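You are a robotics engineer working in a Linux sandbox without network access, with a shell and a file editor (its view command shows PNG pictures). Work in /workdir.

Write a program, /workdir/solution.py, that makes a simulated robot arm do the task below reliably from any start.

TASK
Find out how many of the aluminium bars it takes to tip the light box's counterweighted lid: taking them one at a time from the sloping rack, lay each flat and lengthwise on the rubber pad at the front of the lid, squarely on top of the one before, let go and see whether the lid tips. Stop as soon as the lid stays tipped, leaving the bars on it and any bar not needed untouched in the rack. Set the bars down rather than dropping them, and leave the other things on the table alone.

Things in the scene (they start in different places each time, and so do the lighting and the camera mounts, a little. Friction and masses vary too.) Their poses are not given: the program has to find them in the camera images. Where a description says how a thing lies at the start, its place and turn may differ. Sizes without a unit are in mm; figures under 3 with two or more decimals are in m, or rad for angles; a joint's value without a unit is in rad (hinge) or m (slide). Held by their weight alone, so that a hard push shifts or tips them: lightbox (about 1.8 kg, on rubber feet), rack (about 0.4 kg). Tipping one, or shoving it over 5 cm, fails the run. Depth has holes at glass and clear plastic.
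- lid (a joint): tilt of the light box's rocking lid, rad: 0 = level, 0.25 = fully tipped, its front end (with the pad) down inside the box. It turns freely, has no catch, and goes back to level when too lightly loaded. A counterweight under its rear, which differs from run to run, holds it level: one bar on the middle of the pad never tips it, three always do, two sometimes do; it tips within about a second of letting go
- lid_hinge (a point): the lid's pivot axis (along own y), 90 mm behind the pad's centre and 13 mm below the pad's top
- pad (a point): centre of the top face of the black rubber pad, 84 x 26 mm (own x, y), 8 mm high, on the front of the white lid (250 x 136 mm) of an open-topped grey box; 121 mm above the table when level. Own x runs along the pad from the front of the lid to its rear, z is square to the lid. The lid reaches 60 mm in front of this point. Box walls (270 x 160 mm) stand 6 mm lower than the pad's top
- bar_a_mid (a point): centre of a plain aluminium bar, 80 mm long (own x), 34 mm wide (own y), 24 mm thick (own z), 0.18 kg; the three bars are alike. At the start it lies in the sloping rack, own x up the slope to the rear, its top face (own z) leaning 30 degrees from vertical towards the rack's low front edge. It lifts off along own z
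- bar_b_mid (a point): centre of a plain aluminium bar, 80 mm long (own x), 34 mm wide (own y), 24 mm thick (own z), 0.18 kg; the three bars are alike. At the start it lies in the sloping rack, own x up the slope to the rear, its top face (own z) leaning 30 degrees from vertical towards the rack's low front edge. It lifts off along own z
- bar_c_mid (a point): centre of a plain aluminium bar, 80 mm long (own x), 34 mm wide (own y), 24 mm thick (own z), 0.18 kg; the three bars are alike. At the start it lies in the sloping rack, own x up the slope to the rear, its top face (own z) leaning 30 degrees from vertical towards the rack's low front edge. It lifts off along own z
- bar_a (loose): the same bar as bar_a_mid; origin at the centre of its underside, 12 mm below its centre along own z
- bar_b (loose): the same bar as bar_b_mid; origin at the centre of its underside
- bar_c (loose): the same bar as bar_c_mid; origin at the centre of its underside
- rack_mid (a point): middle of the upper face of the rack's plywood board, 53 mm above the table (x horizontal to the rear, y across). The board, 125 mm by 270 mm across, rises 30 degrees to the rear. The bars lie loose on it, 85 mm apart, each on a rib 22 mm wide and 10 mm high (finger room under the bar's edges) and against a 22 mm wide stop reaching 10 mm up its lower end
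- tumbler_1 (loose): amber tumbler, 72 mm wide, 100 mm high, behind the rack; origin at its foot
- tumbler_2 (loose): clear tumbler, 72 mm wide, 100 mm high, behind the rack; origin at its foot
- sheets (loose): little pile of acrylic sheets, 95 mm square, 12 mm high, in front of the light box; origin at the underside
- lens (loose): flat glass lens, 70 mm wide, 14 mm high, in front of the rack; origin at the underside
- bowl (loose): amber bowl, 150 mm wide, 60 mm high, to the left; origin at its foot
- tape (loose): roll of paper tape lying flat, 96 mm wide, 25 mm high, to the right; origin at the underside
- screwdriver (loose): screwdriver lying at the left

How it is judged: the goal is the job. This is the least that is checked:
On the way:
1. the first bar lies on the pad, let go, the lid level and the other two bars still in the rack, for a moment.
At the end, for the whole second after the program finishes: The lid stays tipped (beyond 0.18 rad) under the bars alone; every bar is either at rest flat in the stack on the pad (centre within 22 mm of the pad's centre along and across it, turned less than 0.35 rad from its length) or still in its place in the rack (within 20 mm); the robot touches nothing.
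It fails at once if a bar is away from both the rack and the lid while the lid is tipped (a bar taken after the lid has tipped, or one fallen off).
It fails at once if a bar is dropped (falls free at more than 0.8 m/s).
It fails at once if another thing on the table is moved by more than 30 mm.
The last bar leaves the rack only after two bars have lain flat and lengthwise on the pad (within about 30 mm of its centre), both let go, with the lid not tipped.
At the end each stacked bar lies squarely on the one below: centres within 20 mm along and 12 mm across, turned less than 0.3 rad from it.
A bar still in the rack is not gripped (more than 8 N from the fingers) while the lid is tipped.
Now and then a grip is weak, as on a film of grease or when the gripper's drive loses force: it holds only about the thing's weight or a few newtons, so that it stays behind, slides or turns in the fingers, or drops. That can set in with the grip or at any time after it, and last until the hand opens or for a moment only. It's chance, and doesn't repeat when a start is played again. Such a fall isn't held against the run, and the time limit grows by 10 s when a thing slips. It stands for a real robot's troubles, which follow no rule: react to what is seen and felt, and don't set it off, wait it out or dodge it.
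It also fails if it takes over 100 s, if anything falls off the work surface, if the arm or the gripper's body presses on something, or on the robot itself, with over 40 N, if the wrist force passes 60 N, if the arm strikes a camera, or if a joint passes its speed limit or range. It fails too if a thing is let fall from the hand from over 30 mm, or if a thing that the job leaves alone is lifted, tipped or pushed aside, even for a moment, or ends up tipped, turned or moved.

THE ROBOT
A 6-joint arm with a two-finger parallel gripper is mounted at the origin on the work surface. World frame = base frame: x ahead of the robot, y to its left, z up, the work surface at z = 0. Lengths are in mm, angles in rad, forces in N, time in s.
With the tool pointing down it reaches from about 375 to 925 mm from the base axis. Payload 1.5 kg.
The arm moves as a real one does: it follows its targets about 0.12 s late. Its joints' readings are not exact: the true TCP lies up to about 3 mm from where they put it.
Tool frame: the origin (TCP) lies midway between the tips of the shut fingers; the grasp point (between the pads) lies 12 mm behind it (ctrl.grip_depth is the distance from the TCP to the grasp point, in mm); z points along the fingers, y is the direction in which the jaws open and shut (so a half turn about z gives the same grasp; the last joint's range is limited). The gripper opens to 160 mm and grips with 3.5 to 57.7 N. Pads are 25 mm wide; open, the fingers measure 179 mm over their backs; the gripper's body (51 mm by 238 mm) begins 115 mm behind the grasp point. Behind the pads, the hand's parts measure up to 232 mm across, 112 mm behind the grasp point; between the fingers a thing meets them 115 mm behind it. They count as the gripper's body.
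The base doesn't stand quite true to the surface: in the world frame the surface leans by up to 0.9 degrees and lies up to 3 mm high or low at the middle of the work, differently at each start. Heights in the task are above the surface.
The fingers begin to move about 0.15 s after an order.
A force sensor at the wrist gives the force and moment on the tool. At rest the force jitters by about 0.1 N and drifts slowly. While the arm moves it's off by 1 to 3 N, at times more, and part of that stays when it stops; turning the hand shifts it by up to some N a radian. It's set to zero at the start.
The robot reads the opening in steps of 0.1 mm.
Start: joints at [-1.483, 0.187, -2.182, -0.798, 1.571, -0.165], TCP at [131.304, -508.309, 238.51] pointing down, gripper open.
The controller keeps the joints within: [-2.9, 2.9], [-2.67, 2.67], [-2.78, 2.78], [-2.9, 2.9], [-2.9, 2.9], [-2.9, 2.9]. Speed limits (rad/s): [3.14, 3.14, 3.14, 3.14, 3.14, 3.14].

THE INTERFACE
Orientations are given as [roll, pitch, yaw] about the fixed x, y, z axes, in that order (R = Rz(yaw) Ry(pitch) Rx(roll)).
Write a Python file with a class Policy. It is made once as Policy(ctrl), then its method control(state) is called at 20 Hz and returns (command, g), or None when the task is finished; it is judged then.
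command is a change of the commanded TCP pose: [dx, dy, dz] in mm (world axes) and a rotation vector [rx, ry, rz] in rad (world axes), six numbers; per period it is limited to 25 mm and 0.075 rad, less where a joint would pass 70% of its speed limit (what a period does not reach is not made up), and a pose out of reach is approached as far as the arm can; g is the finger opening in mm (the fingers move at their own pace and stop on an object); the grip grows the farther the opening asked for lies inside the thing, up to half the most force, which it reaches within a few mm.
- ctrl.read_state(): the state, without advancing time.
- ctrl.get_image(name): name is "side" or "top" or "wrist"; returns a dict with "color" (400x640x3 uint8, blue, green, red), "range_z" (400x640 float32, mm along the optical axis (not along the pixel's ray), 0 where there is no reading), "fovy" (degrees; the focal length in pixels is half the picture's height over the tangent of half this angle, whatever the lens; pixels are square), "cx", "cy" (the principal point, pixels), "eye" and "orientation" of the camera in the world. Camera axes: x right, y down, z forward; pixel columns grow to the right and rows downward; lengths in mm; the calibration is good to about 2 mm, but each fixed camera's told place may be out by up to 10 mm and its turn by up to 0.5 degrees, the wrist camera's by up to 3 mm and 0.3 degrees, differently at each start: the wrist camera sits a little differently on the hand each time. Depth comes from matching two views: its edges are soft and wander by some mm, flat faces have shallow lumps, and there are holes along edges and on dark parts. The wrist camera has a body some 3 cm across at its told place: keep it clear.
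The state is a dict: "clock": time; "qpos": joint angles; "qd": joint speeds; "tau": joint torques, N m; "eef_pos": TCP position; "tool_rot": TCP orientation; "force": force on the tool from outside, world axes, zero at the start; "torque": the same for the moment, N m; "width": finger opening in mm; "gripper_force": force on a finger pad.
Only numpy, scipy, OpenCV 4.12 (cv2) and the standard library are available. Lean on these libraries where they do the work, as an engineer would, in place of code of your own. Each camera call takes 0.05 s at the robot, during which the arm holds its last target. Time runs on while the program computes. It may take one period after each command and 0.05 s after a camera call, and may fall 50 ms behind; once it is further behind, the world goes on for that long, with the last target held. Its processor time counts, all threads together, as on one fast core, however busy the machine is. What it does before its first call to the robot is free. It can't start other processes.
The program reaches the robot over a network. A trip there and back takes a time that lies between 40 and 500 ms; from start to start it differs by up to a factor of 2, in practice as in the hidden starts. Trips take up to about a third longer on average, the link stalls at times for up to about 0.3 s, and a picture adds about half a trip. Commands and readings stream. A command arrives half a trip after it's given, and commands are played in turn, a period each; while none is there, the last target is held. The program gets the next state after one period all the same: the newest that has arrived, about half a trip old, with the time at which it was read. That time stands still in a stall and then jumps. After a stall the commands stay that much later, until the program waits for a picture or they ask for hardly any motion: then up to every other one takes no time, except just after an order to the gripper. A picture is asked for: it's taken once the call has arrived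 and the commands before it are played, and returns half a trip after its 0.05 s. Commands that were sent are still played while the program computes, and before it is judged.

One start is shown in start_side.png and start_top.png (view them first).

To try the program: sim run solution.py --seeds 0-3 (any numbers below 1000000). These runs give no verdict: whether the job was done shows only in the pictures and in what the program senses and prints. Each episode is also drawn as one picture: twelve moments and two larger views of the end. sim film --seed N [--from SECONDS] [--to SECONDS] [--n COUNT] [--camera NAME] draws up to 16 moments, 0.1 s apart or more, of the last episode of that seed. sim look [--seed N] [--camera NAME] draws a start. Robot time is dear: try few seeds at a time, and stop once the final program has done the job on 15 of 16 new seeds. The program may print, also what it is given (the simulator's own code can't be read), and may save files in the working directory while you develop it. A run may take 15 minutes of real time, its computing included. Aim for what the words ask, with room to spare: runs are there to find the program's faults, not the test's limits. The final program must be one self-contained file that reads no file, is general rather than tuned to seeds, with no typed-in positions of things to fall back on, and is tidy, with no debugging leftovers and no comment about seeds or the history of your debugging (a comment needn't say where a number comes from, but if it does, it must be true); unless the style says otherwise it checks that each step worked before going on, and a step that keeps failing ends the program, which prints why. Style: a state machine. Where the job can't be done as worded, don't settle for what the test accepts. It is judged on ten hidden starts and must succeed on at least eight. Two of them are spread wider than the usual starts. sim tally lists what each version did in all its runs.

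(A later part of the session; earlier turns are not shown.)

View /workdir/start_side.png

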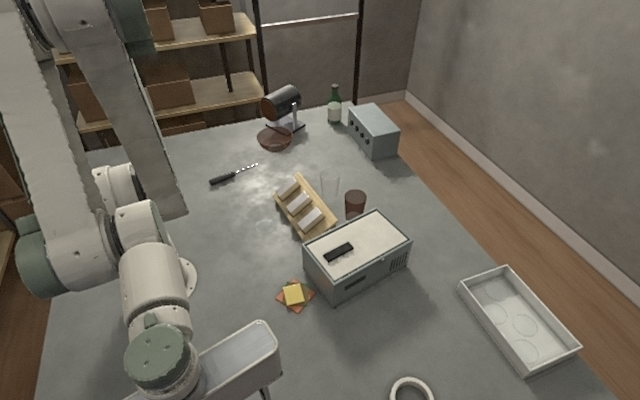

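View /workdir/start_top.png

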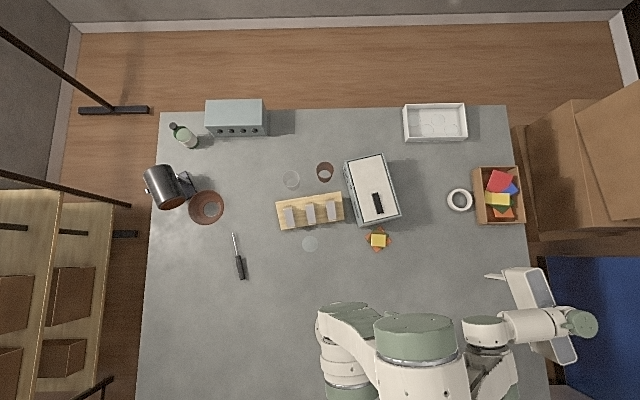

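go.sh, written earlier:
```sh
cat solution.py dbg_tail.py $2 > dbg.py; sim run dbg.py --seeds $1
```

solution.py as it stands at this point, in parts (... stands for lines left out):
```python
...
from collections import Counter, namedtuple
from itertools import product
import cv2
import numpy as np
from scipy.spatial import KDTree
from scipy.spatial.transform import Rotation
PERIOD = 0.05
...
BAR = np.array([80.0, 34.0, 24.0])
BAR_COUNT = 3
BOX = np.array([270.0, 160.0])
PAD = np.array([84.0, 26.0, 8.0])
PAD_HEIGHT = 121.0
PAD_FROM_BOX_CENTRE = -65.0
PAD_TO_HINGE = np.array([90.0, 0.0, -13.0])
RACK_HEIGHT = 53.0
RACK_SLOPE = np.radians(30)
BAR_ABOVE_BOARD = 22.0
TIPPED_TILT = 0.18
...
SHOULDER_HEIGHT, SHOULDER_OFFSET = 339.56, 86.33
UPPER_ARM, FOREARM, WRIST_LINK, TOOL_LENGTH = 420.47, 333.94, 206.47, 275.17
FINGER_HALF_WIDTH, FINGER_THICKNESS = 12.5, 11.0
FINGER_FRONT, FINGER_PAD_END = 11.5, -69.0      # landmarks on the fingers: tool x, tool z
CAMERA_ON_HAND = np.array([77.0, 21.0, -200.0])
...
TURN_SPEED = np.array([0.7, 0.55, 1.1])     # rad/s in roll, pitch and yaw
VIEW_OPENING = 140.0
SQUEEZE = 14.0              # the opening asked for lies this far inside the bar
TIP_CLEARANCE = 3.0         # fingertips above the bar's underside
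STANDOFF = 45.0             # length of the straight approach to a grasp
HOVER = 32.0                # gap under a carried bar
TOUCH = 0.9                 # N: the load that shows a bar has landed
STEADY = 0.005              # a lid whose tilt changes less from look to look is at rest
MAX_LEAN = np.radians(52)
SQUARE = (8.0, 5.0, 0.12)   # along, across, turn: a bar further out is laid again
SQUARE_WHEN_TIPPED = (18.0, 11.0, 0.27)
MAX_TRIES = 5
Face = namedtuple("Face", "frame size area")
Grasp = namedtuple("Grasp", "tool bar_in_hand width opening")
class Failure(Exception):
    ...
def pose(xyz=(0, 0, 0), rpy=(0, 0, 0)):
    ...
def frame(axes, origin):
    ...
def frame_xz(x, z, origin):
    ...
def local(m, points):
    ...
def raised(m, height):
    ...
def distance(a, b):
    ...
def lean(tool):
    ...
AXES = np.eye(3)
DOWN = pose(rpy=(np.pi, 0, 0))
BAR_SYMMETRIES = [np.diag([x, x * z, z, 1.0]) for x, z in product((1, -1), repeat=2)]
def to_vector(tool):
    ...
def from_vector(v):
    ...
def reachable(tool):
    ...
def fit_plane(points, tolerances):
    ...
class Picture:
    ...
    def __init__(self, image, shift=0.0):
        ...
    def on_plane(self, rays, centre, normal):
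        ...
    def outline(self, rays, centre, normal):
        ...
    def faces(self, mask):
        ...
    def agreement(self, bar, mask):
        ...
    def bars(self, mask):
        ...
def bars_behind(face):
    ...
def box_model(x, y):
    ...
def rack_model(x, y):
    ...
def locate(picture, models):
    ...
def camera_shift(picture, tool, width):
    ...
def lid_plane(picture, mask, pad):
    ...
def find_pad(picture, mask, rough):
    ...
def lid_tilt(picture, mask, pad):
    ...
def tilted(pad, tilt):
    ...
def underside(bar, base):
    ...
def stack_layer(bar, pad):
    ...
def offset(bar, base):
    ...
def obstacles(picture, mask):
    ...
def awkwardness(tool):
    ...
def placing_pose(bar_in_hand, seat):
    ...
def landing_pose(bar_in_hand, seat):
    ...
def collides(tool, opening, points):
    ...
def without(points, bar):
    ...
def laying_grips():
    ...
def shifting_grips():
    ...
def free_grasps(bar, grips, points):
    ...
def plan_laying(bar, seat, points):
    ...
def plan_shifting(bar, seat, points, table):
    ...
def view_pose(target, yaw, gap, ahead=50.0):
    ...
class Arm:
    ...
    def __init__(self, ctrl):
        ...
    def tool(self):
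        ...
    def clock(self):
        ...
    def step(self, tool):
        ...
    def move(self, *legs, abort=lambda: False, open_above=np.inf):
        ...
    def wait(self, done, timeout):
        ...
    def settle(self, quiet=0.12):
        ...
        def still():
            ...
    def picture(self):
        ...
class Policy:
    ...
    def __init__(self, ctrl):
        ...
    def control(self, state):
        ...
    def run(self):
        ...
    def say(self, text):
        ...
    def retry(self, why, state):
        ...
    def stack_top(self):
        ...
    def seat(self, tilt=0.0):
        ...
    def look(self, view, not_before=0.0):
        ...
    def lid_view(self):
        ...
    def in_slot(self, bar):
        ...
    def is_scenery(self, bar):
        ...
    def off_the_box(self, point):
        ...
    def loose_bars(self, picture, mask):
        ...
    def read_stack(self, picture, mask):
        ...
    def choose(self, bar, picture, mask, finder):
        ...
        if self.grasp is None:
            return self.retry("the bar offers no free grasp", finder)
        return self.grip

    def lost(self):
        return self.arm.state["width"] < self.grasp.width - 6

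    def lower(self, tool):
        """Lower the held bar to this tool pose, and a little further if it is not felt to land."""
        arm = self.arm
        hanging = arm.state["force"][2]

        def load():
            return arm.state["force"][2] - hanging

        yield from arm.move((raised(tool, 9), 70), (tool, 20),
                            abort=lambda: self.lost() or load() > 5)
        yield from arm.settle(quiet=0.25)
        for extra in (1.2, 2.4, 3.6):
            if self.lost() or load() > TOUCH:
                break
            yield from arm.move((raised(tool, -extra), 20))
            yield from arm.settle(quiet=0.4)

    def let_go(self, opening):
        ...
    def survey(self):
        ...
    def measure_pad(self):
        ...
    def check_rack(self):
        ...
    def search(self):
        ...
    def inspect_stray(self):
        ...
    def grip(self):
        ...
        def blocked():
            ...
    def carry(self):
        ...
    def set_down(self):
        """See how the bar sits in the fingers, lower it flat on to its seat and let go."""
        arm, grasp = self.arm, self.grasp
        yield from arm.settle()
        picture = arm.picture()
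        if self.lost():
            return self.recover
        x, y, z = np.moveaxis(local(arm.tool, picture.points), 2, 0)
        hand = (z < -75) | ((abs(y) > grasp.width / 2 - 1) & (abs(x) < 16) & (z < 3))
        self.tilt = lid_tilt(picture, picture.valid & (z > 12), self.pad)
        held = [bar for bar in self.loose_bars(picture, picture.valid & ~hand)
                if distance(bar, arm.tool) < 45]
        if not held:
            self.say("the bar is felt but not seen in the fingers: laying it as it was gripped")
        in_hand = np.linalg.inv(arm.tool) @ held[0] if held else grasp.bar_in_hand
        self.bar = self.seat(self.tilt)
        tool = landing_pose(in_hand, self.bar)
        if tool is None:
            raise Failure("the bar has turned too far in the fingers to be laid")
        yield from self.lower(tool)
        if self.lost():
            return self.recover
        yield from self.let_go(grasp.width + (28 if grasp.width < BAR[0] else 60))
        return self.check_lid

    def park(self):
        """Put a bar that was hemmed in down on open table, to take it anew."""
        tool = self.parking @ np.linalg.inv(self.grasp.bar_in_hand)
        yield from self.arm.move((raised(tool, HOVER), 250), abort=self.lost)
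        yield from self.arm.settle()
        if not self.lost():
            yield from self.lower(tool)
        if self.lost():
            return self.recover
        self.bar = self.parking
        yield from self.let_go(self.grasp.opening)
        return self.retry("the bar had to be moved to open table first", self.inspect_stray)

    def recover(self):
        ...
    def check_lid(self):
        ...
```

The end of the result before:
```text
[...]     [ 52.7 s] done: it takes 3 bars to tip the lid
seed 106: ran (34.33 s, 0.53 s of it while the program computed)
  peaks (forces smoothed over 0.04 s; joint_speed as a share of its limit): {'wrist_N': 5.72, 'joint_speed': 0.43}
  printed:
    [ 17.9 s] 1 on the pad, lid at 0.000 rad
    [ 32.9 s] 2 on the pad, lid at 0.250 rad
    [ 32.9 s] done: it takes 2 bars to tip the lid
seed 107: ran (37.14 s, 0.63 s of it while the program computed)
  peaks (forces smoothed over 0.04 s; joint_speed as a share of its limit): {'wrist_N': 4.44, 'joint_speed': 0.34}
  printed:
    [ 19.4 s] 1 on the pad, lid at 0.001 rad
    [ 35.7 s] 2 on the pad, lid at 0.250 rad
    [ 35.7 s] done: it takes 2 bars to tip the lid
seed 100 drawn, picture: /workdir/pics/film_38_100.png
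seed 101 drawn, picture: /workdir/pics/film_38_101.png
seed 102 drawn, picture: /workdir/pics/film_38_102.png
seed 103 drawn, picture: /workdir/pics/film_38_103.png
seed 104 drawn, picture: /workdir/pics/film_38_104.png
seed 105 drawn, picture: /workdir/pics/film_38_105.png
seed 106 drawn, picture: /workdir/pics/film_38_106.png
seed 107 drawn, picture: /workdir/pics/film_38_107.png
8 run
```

```bash
cd /workdir; sim run solution.py --seeds 108-115; python3 - <<'E'
import cv2,glob,numpy as np
for k,rg in enumerate((range(100,108),range(108,116))):
    t=[]
    for s in rg:
        im=cv2.imread(sorted(glob.glob(f'pics/film_*_{s}.png'))[-1]); a=np.hstack([im[675:1000,130:450],im[760:1085,700:1140]]); cv2.putText(a,str(s),(5,320),0,.8,(0,255,255),2); t.append(a)
    cv2.imwrite(f'e{k}.png',np.vstack([np.hstack(t[i:i+2]) for i in range(0,8,2)]))
E
```

View /workdir/e0.png

View /workdir/e1.png

```text
seed 108: ran (53.32 s, 0.86 s of it while the program computed)
  peaks (forces smoothed over 0.04 s; joint_speed as a share of its limit): {'wrist_N': 4.43, 'joint_speed': 0.32}
  printed:
    [ 19.4 s] 1 on the pad, lid at 0.000 rad
    [ 34.7 s] 2 on the pad, lid at 0.000 rad
    [ 51.9 s] 3 on the pad, lid at 0.250 rad
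    [ 51.9 s] done: it takes 3 bars to tip the lid
seed 109: ran (53.31 s, 0.82 s of it while the program computed)
  peaks (forces smoothed over 0.04 s; joint_speed as a share of its limit): {'wrist_N': 8.01, 'joint_speed': 0.41}
  printed:
    [ 18.9 s] 1 on the pad, lid at 0.000 rad
    [ 34.5 s] 2 on the pad, lid at 0.000 rad
    [ 51.9 s] 3 on the pad, lid at 0.250 rad
    [ 51.9 s] done: it takes 3 bars to tip the lid
seed 110: ran (53.67 s, 0.86 s of it while the program computed)
  peaks (forces smoothed over 0.04 s; joint_speed as a share of its limit): {'wrist_N': 7.44, 'joint_speed': 0.4}
  printed:
    [ 19.4 s] 1 on the pad, lid at 0.000 rad
    [ 34.3 s] 2 on the pad, lid at -0.000 rad
    [ 52.2 s] 3 on the pad, lid at 0.250 rad
    [ 52.2 s] done: it takes 3 bars to tip the lid
seed 111: ran (34.29 s, 0.67 s of it while the program computed)
  peaks (forces smoothed over 0.04 s; joint_speed as a share of its limit): {'wrist_N': 2.99, 'joint_speed': 0.35}
  printed:
    [ 17.9 s] 1 on the pad, lid at -0.000 rad
    [ 32.9 s] 2 on the pad, lid at 0.250 rad
    [ 32.9 s] done: it takes 2 bars to tip the lid
seed 112: ran (51.83 s, 0.82 s of it while the program computed)
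  peaks (forces smoothed over 0.04 s; joint_speed as a share of its limit): {'wrist_N': 6.63, 'joint_speed': 0.45}
  printed:
    [ 19.9 s] 1 on the pad, lid at 0.000 rad
    [ 34.1 s] 2 on the pad, lid at -0.000 rad
    [ 50.4 s] 3 on the pad, lid at 0.249 rad
    [ 50.4 s] done: it takes 3 bars to tip the lid
seed 113: ran (50.26 s, 0.75 s of it while the program computed)
  peaks (forces smoothed over 0.04 s; joint_speed as a share of its limit): {'wrist_N': 6.78, 'joint_speed': 0.38}
  printed:
    [ 19.1 s] 1 on the pad, lid at -0.001 rad
    [ 32.9 s] 2 on the pad, lid at -0.000 rad
    [ 48.9 s] 3 on the pad, lid at 0.250 rad
    [ 48.9 s] done: it takes 3 bars to tip the lid
seed 114: ran (55.58 s, 0.85 s of it while the program computed)
  peaks (forces smoothed over 0.04 s; joint_speed as a share of its limit): {'wrist_N': 7.19, 'joint_speed': 0.39}
  printed:
    [ 16.9 s] 1 on the pad, lid at -0.000 rad
    [ 25.0 s] the bar slipped from the fingers
    [ 38.7 s] 2 on the pad, lid at 0.000 rad
    [ 54.2 s] 3 on the pad, lid at 0.250 rad
    [ 54.2 s] done: it takes 3 bars to tip the lid
seed 115: ran (43.4 s, 0.65 s of it while the program computed)
  peaks (forces smoothed over 0.04 s; joint_speed as a share of its limit): {'wrist_N': 3.32, 'joint_speed': 0.45}
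  printed:
    [ 18.8 s] 1 on the pad, lid at -0.000 rad
    [ 27.1 s] the bar slipped from the fingers
    [ 42.0 s] 2 on the pad, lid at 0.249 rad
    [ 42.0 s] done: it takes 2 bars to tip the lid
seed 108 drawn, picture: /workdir/pics/film_46_108.png
seed 109 drawn, picture: /workdir/pics/film_46_109.png
seed 110 drawn, picture: /workdir/pics/film_46_110.png
seed 111 drawn, picture: /workdir/pics/film_46_111.png
seed 112 drawn, picture: /workdir/pics/film_46_112.png
seed 113 drawn, picture: /workdir/pics/film_46_113.png
seed 114 drawn, picture: /workdir/pics/film_46_114.png
seed 115 drawn, picture: /workdir/pics/film_46_115.png
8 run
```

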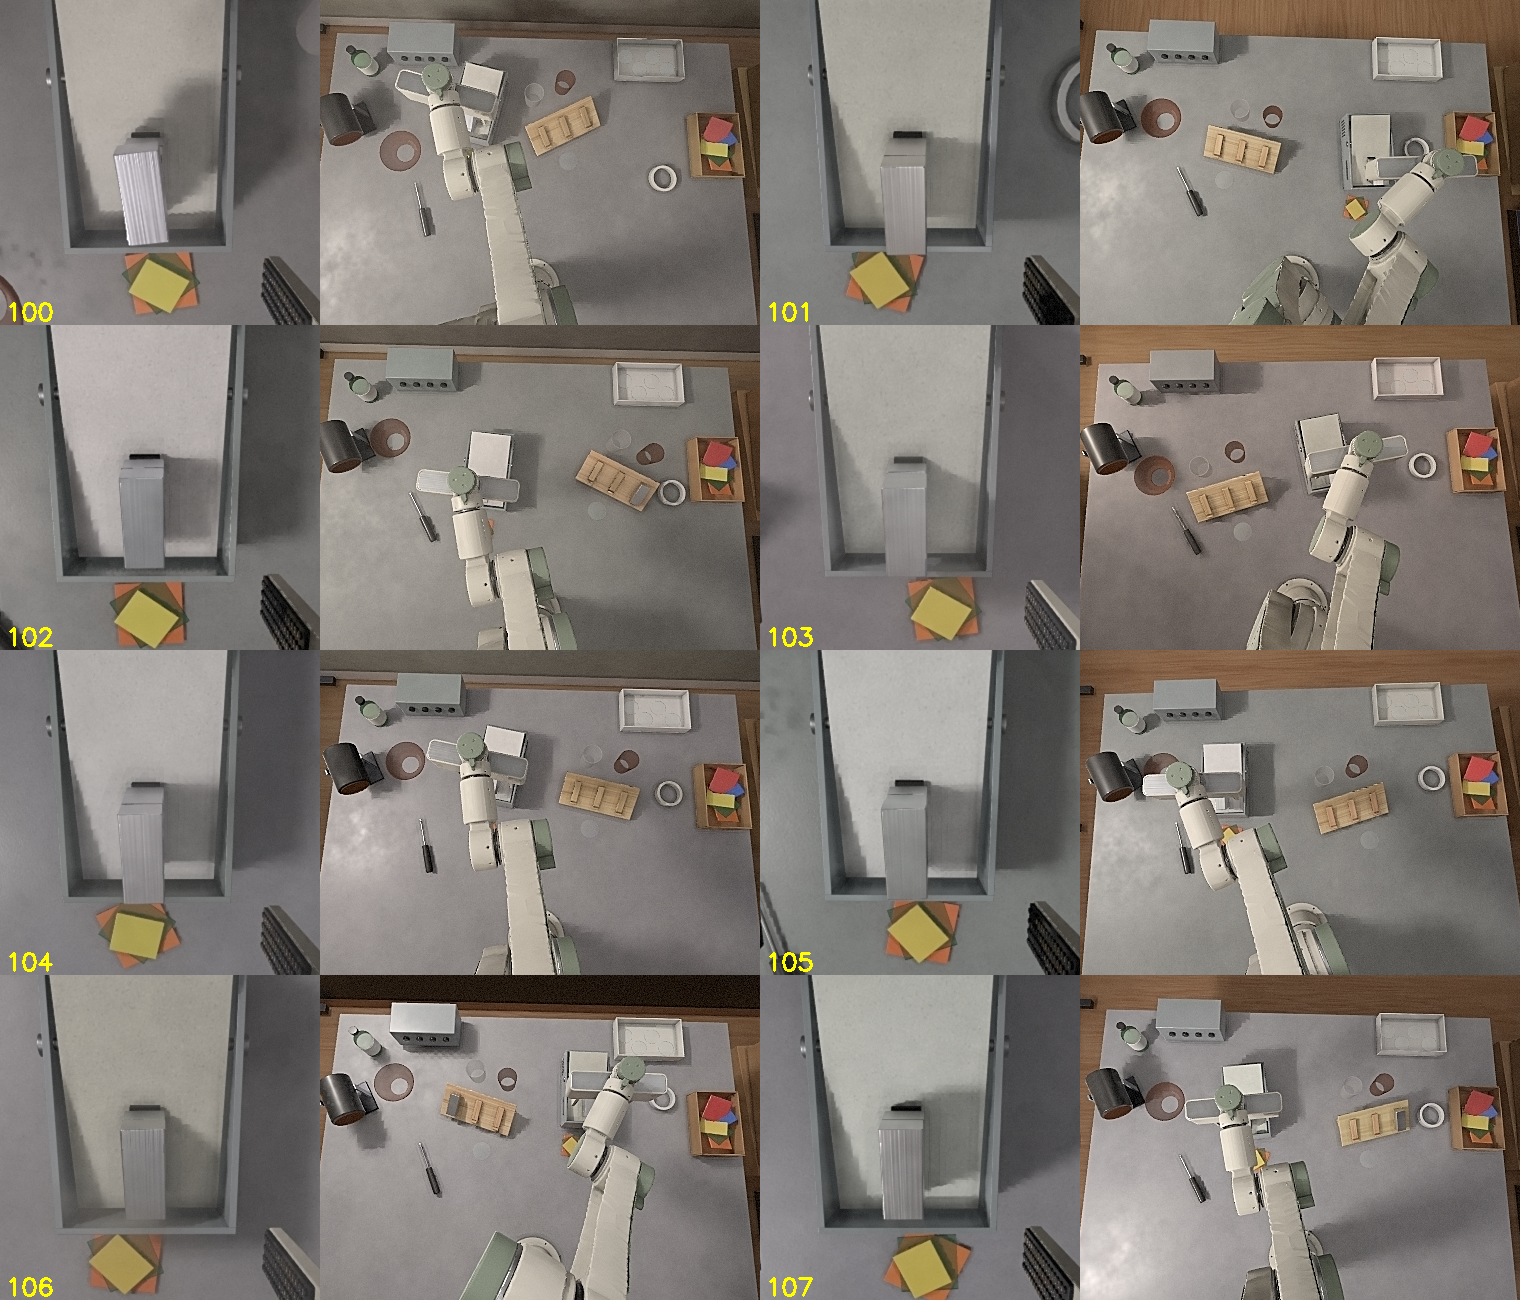

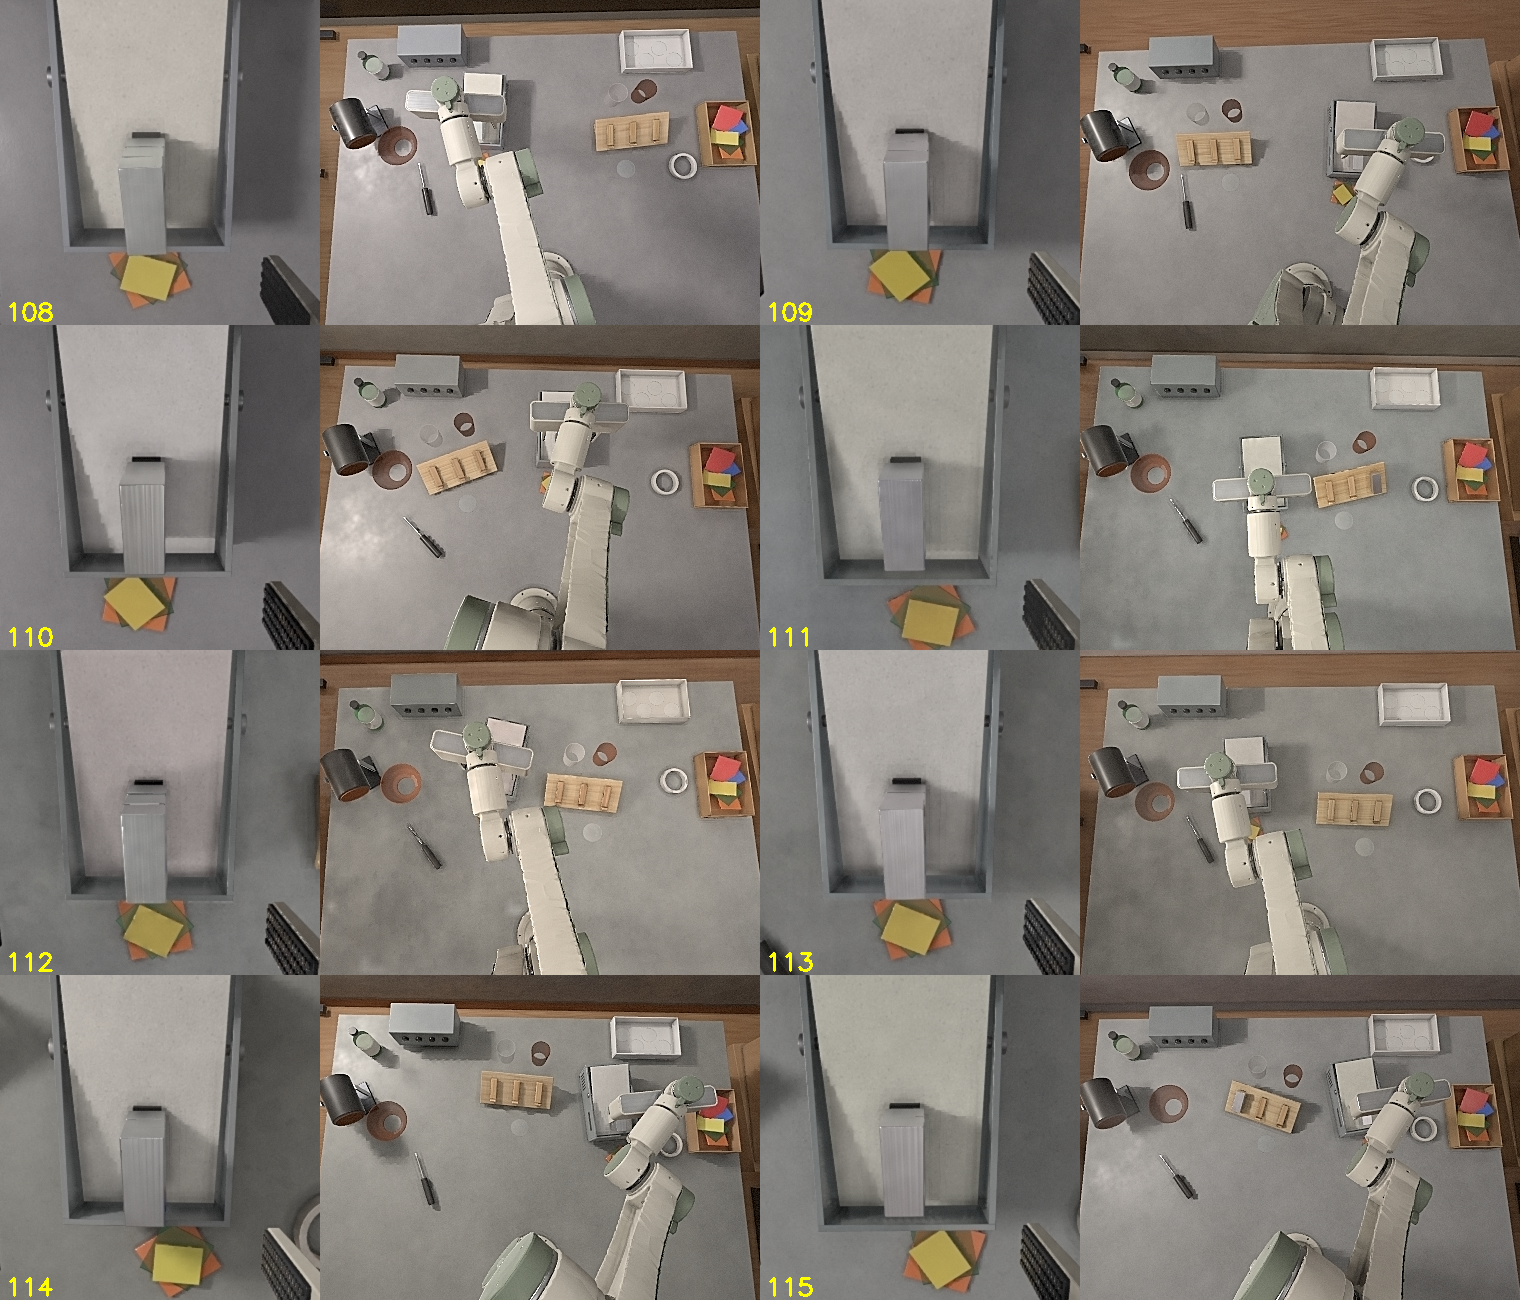

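```bash
cd /workdir; sim film --seed 100 --from 48.6 --to 51.6 --n 16 --camera wrist; sim tally | tail -20
```

```text
picture: /workdir/pics/part_5_100.png
versions 1-1: 4 runs
version 2, probe.py: 2 runs, on seeds 0-1; peak wrist force 2 N, highest fall 0 mm, largest shift of a thing to be left alone 0 mm
version 3, dbg.py: 2 runs, on seeds 0-1; peak wrist force 9 N, highest fall 3 mm, largest shift of a thing to be left alone 0 mm
version 4, dbg.py: 6 runs, on seeds 2-7; peak wrist force 7 N, highest fall 3 mm, largest shift of a thing to be left alone 0 mm
version 5, dbg.py: 4 runs, on seeds 8-11; peak wrist force 6 N, highest fall 118 mm, largest shift of a thing to be left alone 0 mm
version 6, dbg.py: 4 runs, on seeds 8-11; peak wrist force 7 N, highest fall 144 mm, largest shift of a thing to be left alone 3 mm
version 7, dbg.py: 1 runs, on seeds 9; peak wrist force 8 N, highest fall 83 mm, largest shift of a thing to be left alone 0 mm
version 8, dbg.py: 3 runs, on seeds 12-14; peak wrist force 5 N, highest fall 25 mm, largest shift of a thing to be left alone 0 mm
version 9, dbg.py: 1 runs, on seeds 15; peak wrist force 3 N, highest fall 97 mm, largest shift of a thing to be left alone 0 mm
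version 10, dbg.py: 1 runs, on seeds 16; peak wrist force 6 N, highest fall 2 mm, largest shift of a thing to be left alone 0 mm
version 11, dbg.py: 1 runs, on seeds 17; peak wrist force 63 N, highest fall 42 mm, largest shift of a thing to be left alone 1 mm
version 12, dbg.py: 1 runs, on seeds 16; peak wrist force 6 N, highest fall 2 mm, largest shift of a thing to be left alone 0 mm
version 13, solution.py as it stands: 16 runs, on seeds 100-115; peak wrist force 8 N, highest fall 5 mm, largest shift of a thing to be left alone 0 mm
```

View /workdir/pics/part_5_100.png

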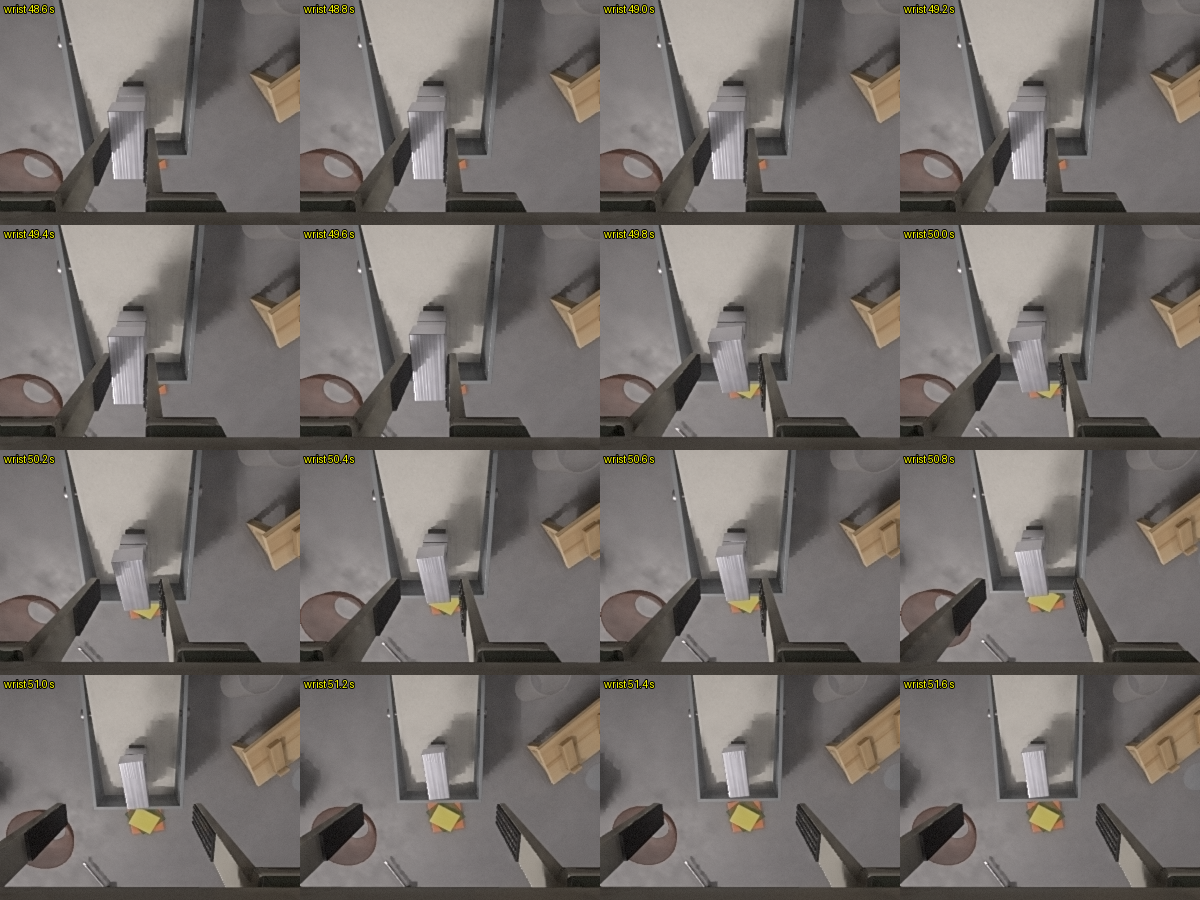

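```bash
cd /workdir; sim film --seed 100 --from 45.0 --to 49.5 --n 16 --camera wrist
```

View /workdir/pics/part_6_100.png

```text
picture: /workdir/pics/part_6_100.png
```

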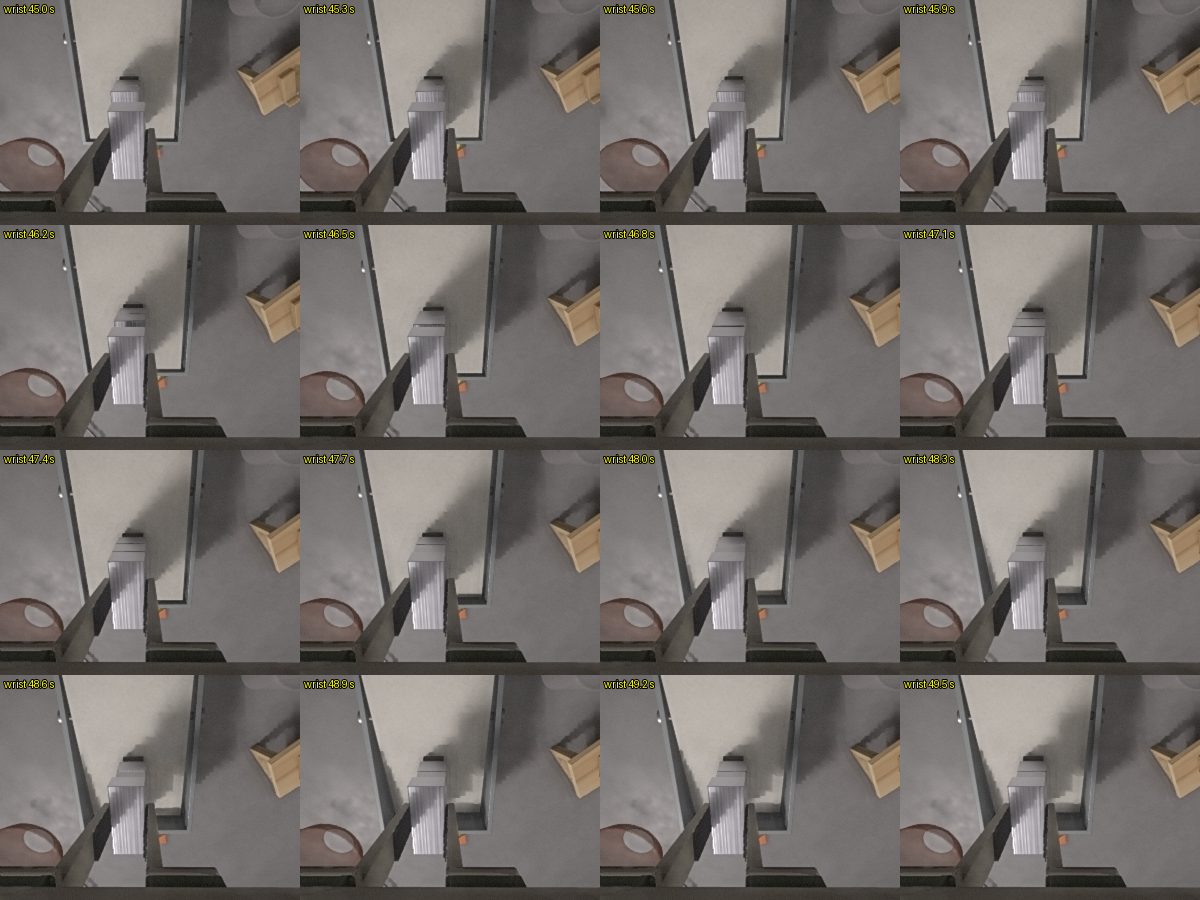

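```bash
cd /workdir; python3 - <<'E'
s=open('solution.py').read()
def rep(a,b):
    global s
    assert s.count(a)==1,(s.count(a),a); s=s.replace(a,b)
rep('''    def lower(self, tool):
        """Lower the held bar to this tool pose, and a little further if it is not felt to land."""
''','''    def lower(self, tool, by_feel=True):
        """Lower the held bar to this tool pose; by feel, a little further until it lands."""
''')
rep('''        yield from arm.settle(quiet=0.25)
        for extra''','''        if not by_feel:
            yield from arm.settle(quiet=0.05)
            return
        yield from arm.settle(quiet=0.25)
        for extra''')
rep('''        yield from self.lower(tool)
        if self.lost():
            return self.recover
        yield from self.let_go(grasp''','''        if len(self.stack) < BAR_COUNT - 1:
            yield from self.lower(tool)
        else:
            # The lid may be all but balanced by now: a push would send it away from the bar.
            yield from self.lower(raised(tool, 0.8), by_feel=False)
        if self.lost():
            return self.recover
        yield from self.let_go(grasp''')
open('solution.py','w').write(s)
E
cat > i3.py <<'E'

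_P2=Policy
class Policy(_P2):
    def read_stack(s,*a):
        r=super().read_stack(*a); print([np.round((np.linalg.inv(s.pad)@b)[[0,1,1],[3,3,0]],2).tolist() for b in s.stack]); return r
E
sh go.sh 100 i3.py; sh go.sh 1 i3.py; sh go.sh 3 i3.py
```

```text
seed 100: ran (51.6 s, 0.76 s of it while the program computed)
  peaks (forces smoothed over 0.04 s; joint_speed as a share of its limit): {'wrist_N': 6.91, 'joint_speed': 0.43}
  printed:
    [[0.45, 0.86, 0.01]]
    [ 19.8 s] 1 on the pad, lid at -0.000 rad
    [[0.45, 0.86, 0.01], [0.05, 1.26, 0.01]]
    [ 35.1 s] 2 on the pad, lid at 0.012 rad
    [[0.45, 0.86, 0.01], [0.05, 1.26, 0.01], [-4.23, 1.43, -0.01]]
    [ 50.2 s] 3 on the pad, lid at 0.251 rad
    [ 50.2 s] done: it takes 3 bars to tip the lid
    tag 3226_640 shift [0.3 0.9 0.6] pad [584.13, 227.34, 119.71, -0.0, 0.01, -0.23] rack [577.5, -117.5, 53.0, -0.0, -0.52, 0.49]
seed 100 drawn, picture: /workdir/pics/film_47_100.png
1 run
seed 1: ran (55.57 s, 0.94 s of it while the program computed)
  peaks (forces smoothed over 0.04 s; joint_speed as a share of its limit): {'wrist_N': 5.01, 'joint_speed': 0.4}
  printed:
    [ 12.2 s] the bar slipped from the fingers
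    [[-0.25, -0.78, 0.0]]
    [ 24.9 s] 1 on the pad, lid at 0.000 rad
    [[-0.25, -0.78, 0.0], [-0.64, -0.4, -0.01]]
    [ 38.7 s] 2 on the pad, lid at -0.000 rad
    [[-0.25, -0.78, 0.0], [-0.64, -0.4, -0.01], [-5.38, -0.79, 0.0]]
    [ 54.1 s] 3 on the pad, lid at 0.251 rad
    [ 54.1 s] done: it takes 3 bars to tip the lid
    tag 3095_858 shift [-0.   2.7  0.4] pad [596.11, -180.13, 119.68, 0.01, 0.01, 0.23] rack [607.5, 237.5, 53.0, -0.0, -0.52, -0.07]
seed 1 drawn, picture: /workdir/pics/film_48_1.png
1 run
seed 3: ran (49.18 s, 0.69 s of it while the program computed)
  peaks (forces smoothed over 0.04 s; joint_speed as a share of its limit): {'wrist_N': 6.5, 'joint_speed': 0.47}
  printed:
    [[-0.76, -0.81, -0.03]]
    [ 17.9 s] 1 on the pad, lid at -0.000 rad
    [[-0.76, -0.81, -0.03], [-1.09, -0.38, 0.0]]
    [ 32.4 s] 2 on the pad, lid at -0.000 rad
    [[-0.76, -0.81, -0.03], [-1.09, -0.38, 0.0], [-2.07, -0.16, 0.0]]
    [ 47.7 s] 3 on the pad, lid at 0.250 rad
    [ 47.7 s] done: it takes 3 bars to tip the lid
    tag 3057_456 shift [-1.6  0.4  1.7] pad [524.96, -158.32, 118.09, 0.01, -0.01, 0.03] rack [472.5, 232.5, 53.0, -0.0, -0.52, 0.21]
seed 3 drawn, picture: /workdir/pics/film_49_3.png
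1 run
```

```bash
cd /workdir; (sim run solution.py --seeds 200-207; sim run solution.py --seeds 208-215) | grep -v -E "drawn|printed|1 on the pad"; sim tally | tail -1; python3 - <<'E'
import cv2,glob,numpy as np
for k,rg in enumerate((range(200,208),range(208,216))):
    t=[]
    for s in rg:
        im=cv2.imread(sorted(glob.glob(f'pics/film_*_{s}.png'))[-1]); a=np.hstack([im[675:1000,130:450],im[760:1085,700:1140]]); cv2.putText(a,str(s),(5,320),0,.8,(0,255,255),2); t.append(a)
    cv2.imwrite(f'e{k}.png',np.vstack([np.hstack(t[i:i+2]) for i in range(0,8,2)]))
E
```

View /workdir/e0.png

View /workdir/e1.png

```text
seed 200: ran (33.93 s, 0.68 s of it while the program computed)
  peaks (forces smoothed over 0.04 s; joint_speed as a share of its limit): {'wrist_N': 5.46, 'joint_speed': 0.41}
    [ 32.5 s] 2 on the pad, lid at 0.251 rad
    [ 32.5 s] done: it takes 2 bars to tip the lid
seed 201: ran (35.95 s, 0.56 s of it while the program computed)
  peaks (forces smoothed over 0.04 s; joint_speed as a share of its limit): {'wrist_N': 6.76, 'joint_speed': 0.39}
    [ 34.5 s] 2 on the pad, lid at 0.251 rad
    [ 34.5 s] done: it takes 2 bars to tip the lid
seed 202: ran (50.79 s, 0.63 s of it while the program computed)
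  peaks (forces smoothed over 0.04 s; joint_speed as a share of its limit): {'wrist_N': 4.57, 'joint_speed': 0.31}
    [ 33.5 s] 2 on the pad, lid at 0.001 rad
    [ 49.5 s] 3 on the pad, lid at 0.250 rad
    [ 49.5 s] done: it takes 3 bars to tip the lid
seed 203: ran (49.12 s, 0.71 s of it while the program computed)
  peaks (forces smoothed over 0.04 s; joint_speed as a share of its limit): {'wrist_N': 5.51, 'joint_speed': 0.4}
    [ 32.9 s] 2 on the pad, lid at 0.000 rad
    [ 47.7 s] 3 on the pad, lid at 0.251 rad
    [ 47.7 s] done: it takes 3 bars to tip the lid
seed 204: ran (59.56 s, 0.78 s of it while the program computed)
  peaks (forces smoothed over 0.04 s; joint_speed as a share of its limit): {'wrist_N': 5.17, 'joint_speed': 0.38}
    [ 34.1 s] 2 on the pad, lid at 0.000 rad
    [ 43.0 s] the bar slipped from the fingers
    [ 58.2 s] 3 on the pad, lid at 0.250 rad
    [ 58.2 s] done: it takes 3 bars to tip the lid
seed 205: ran (52.83 s, 0.81 s of it while the program computed)
  peaks (forces smoothed over 0.04 s; joint_speed as a share of its limit): {'wrist_N': 5.22, 'joint_speed': 0.37}
    [ 35.3 s] 2 on the pad, lid at 0.000 rad
    [ 51.4 s] 3 on the pad, lid at 0.250 rad
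    [ 51.4 s] done: it takes 3 bars to tip the lid
seed 206: ran (48.86 s, 0.76 s of it while the program computed)
  peaks (forces smoothed over 0.04 s; joint_speed as a share of its limit): {'wrist_N': 6.13, 'joint_speed': 0.43}
    [ 32.0 s] 2 on the pad, lid at -0.000 rad
    [ 47.4 s] 3 on the pad, lid at 0.250 rad
    [ 47.4 s] done: it takes 3 bars to tip the lid
seed 207: ran (34.13 s, 0.61 s of it while the program computed)
  peaks (forces smoothed over 0.04 s; joint_speed as a share of its limit): {'wrist_N': 5.83, 'joint_speed': 0.38}
    [ 32.7 s] 2 on the pad, lid at 0.250 rad
    [ 32.7 s] done: it takes 2 bars to tip the lid
8 run
seed 208: ran (46.63 s, 0.83 s of it while the program computed)
  peaks (forces smoothed over 0.04 s; joint_speed as a share of its limit): {'wrist_N': 5.28, 'joint_speed': 0.4}
    [ 30.6 s] 2 on the pad, lid at -0.000 rad
    [ 45.2 s] 3 on the pad, lid at 0.250 rad
    [ 45.2 s] done: it takes 3 bars to tip the lid
seed 209: ran (33.28 s, 0.59 s of it while the program computed)
  peaks (forces smoothed over 0.04 s; joint_speed as a share of its limit): {'wrist_N': 5.59, 'joint_speed': 0.35}
    [ 31.9 s] 2 on the pad, lid at 0.249 rad
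    [ 31.9 s] done: it takes 2 bars to tip the lid
seed 210: ran (62.09 s, 0.8 s of it while the program computed)
  peaks (forces smoothed over 0.04 s; joint_speed as a share of its limit): {'wrist_N': 6.67, 'joint_speed': 0.4}
    [ 13.0 s] the bar slipped from the fingers
    [ 43.6 s] 2 on the pad, lid at -0.000 rad
    [ 60.7 s] 3 on the pad, lid at 0.250 rad
    [ 60.7 s] done: it takes 3 bars to tip the lid
seed 211: ran (47.54 s, 0.84 s of it while the program computed)
  peaks (forces smoothed over 0.04 s; joint_speed as a share of its limit): {'wrist_N': 6.86, 'joint_speed': 0.41}
    [ 31.3 s] 2 on the pad, lid at 0.000 rad
    [ 46.1 s] 3 on the pad, lid at 0.251 rad
    [ 46.1 s] done: it takes 3 bars to tip the lid
seed 212: ran (34.75 s, 0.58 s of it while the program computed)
  peaks (forces smoothed over 0.04 s; joint_speed as a share of its limit): {'wrist_N': 3.33, 'joint_speed': 0.38}
    [ 33.3 s] 2 on the pad, lid at 0.251 rad
    [ 33.3 s] done: it takes 2 bars to tip the lid
seed 213: ran (48.77 s, 0.71 s of it while the program computed)
  peaks (forces smoothed over 0.04 s; joint_speed as a share of its limit): {'wrist_N': 6.13, 'joint_speed': 0.34}
    [ 32.0 s] 2 on the pad, lid at -0.001 rad
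    [ 47.4 s] 3 on the pad, lid at 0.250 rad
    [ 47.4 s] done: it takes 3 bars to tip the lid
seed 214: ran (42.71 s, 0.57 s of it while the program computed)
  peaks (forces smoothed over 0.04 s; joint_speed as a share of its limit): {'wrist_N': 5.44, 'joint_speed': 0.41}
    [ 13.7 s] the bar slipped from the fingers
    [ 41.3 s] 2 on the pad, lid at 0.250 rad
    [ 41.3 s] done: it takes 2 bars to tip the lid
seed 215: ran (33.93 s, 0.66 s of it while the program computed)
  peaks (forces smoothed over 0.04 s; joint_speed as a share of its limit): {'wrist_N': 3.74, 'joint_speed': 0.41}
    [ 32.5 s] 2 on the pad, lid at 0.250 rad
    [ 32.5 s] done: it takes 2 bars to tip the lid
8 run
version 15, solution.py as it stands: 16 runs, on seeds 200-215; peak wrist force 7 N, highest fall 3 mm, largest shift of a thing to be left alone 0 mm
```

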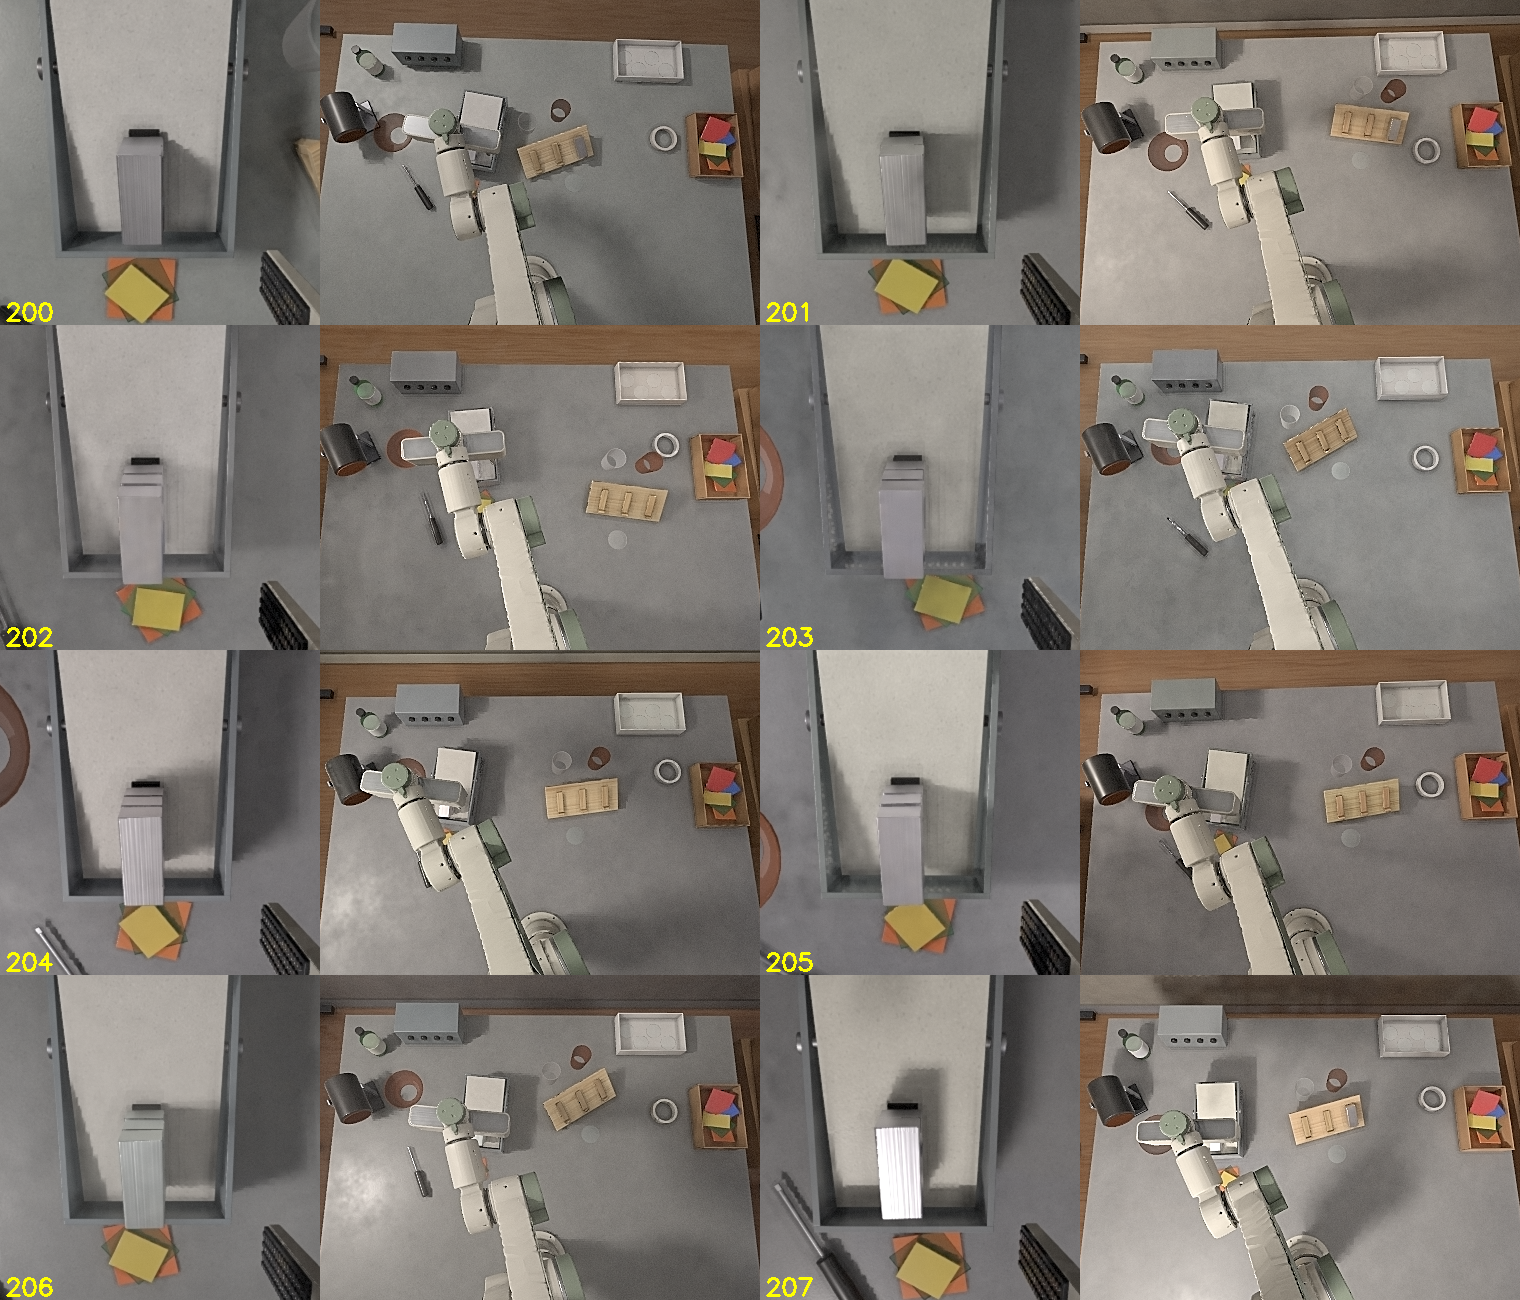

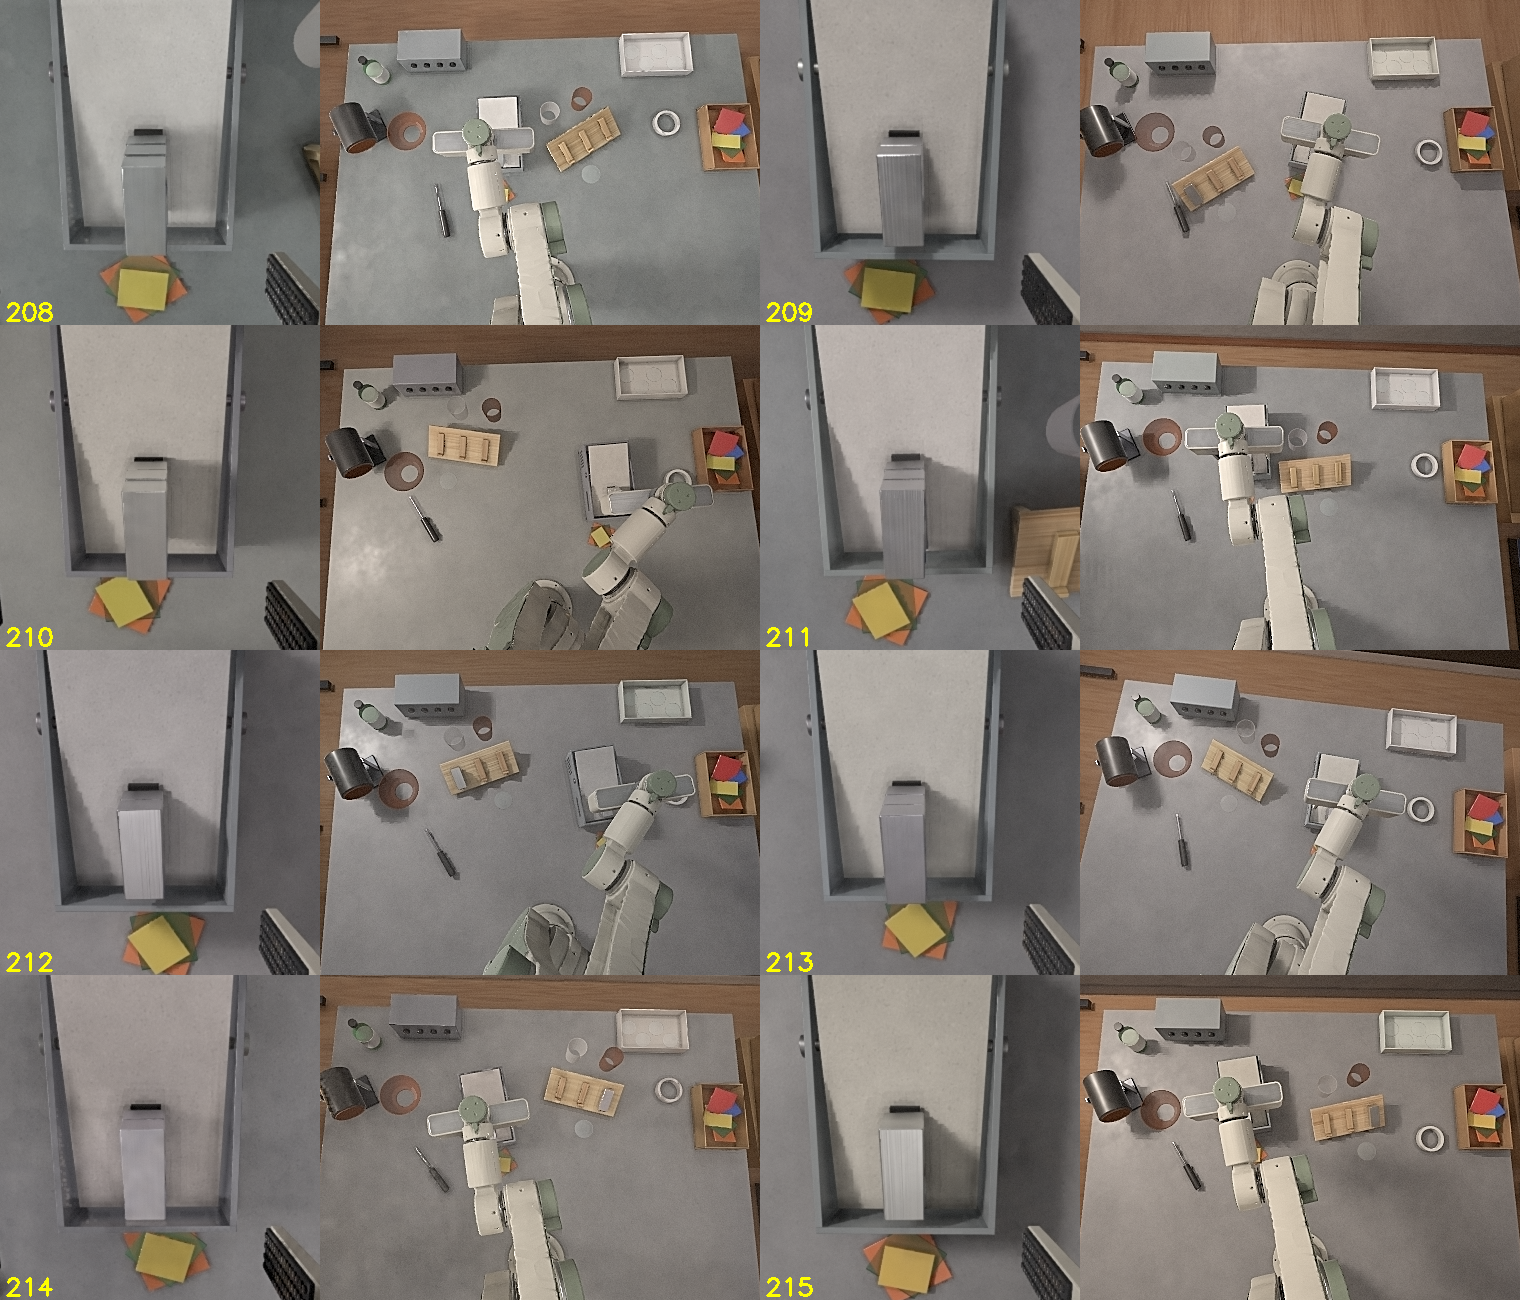

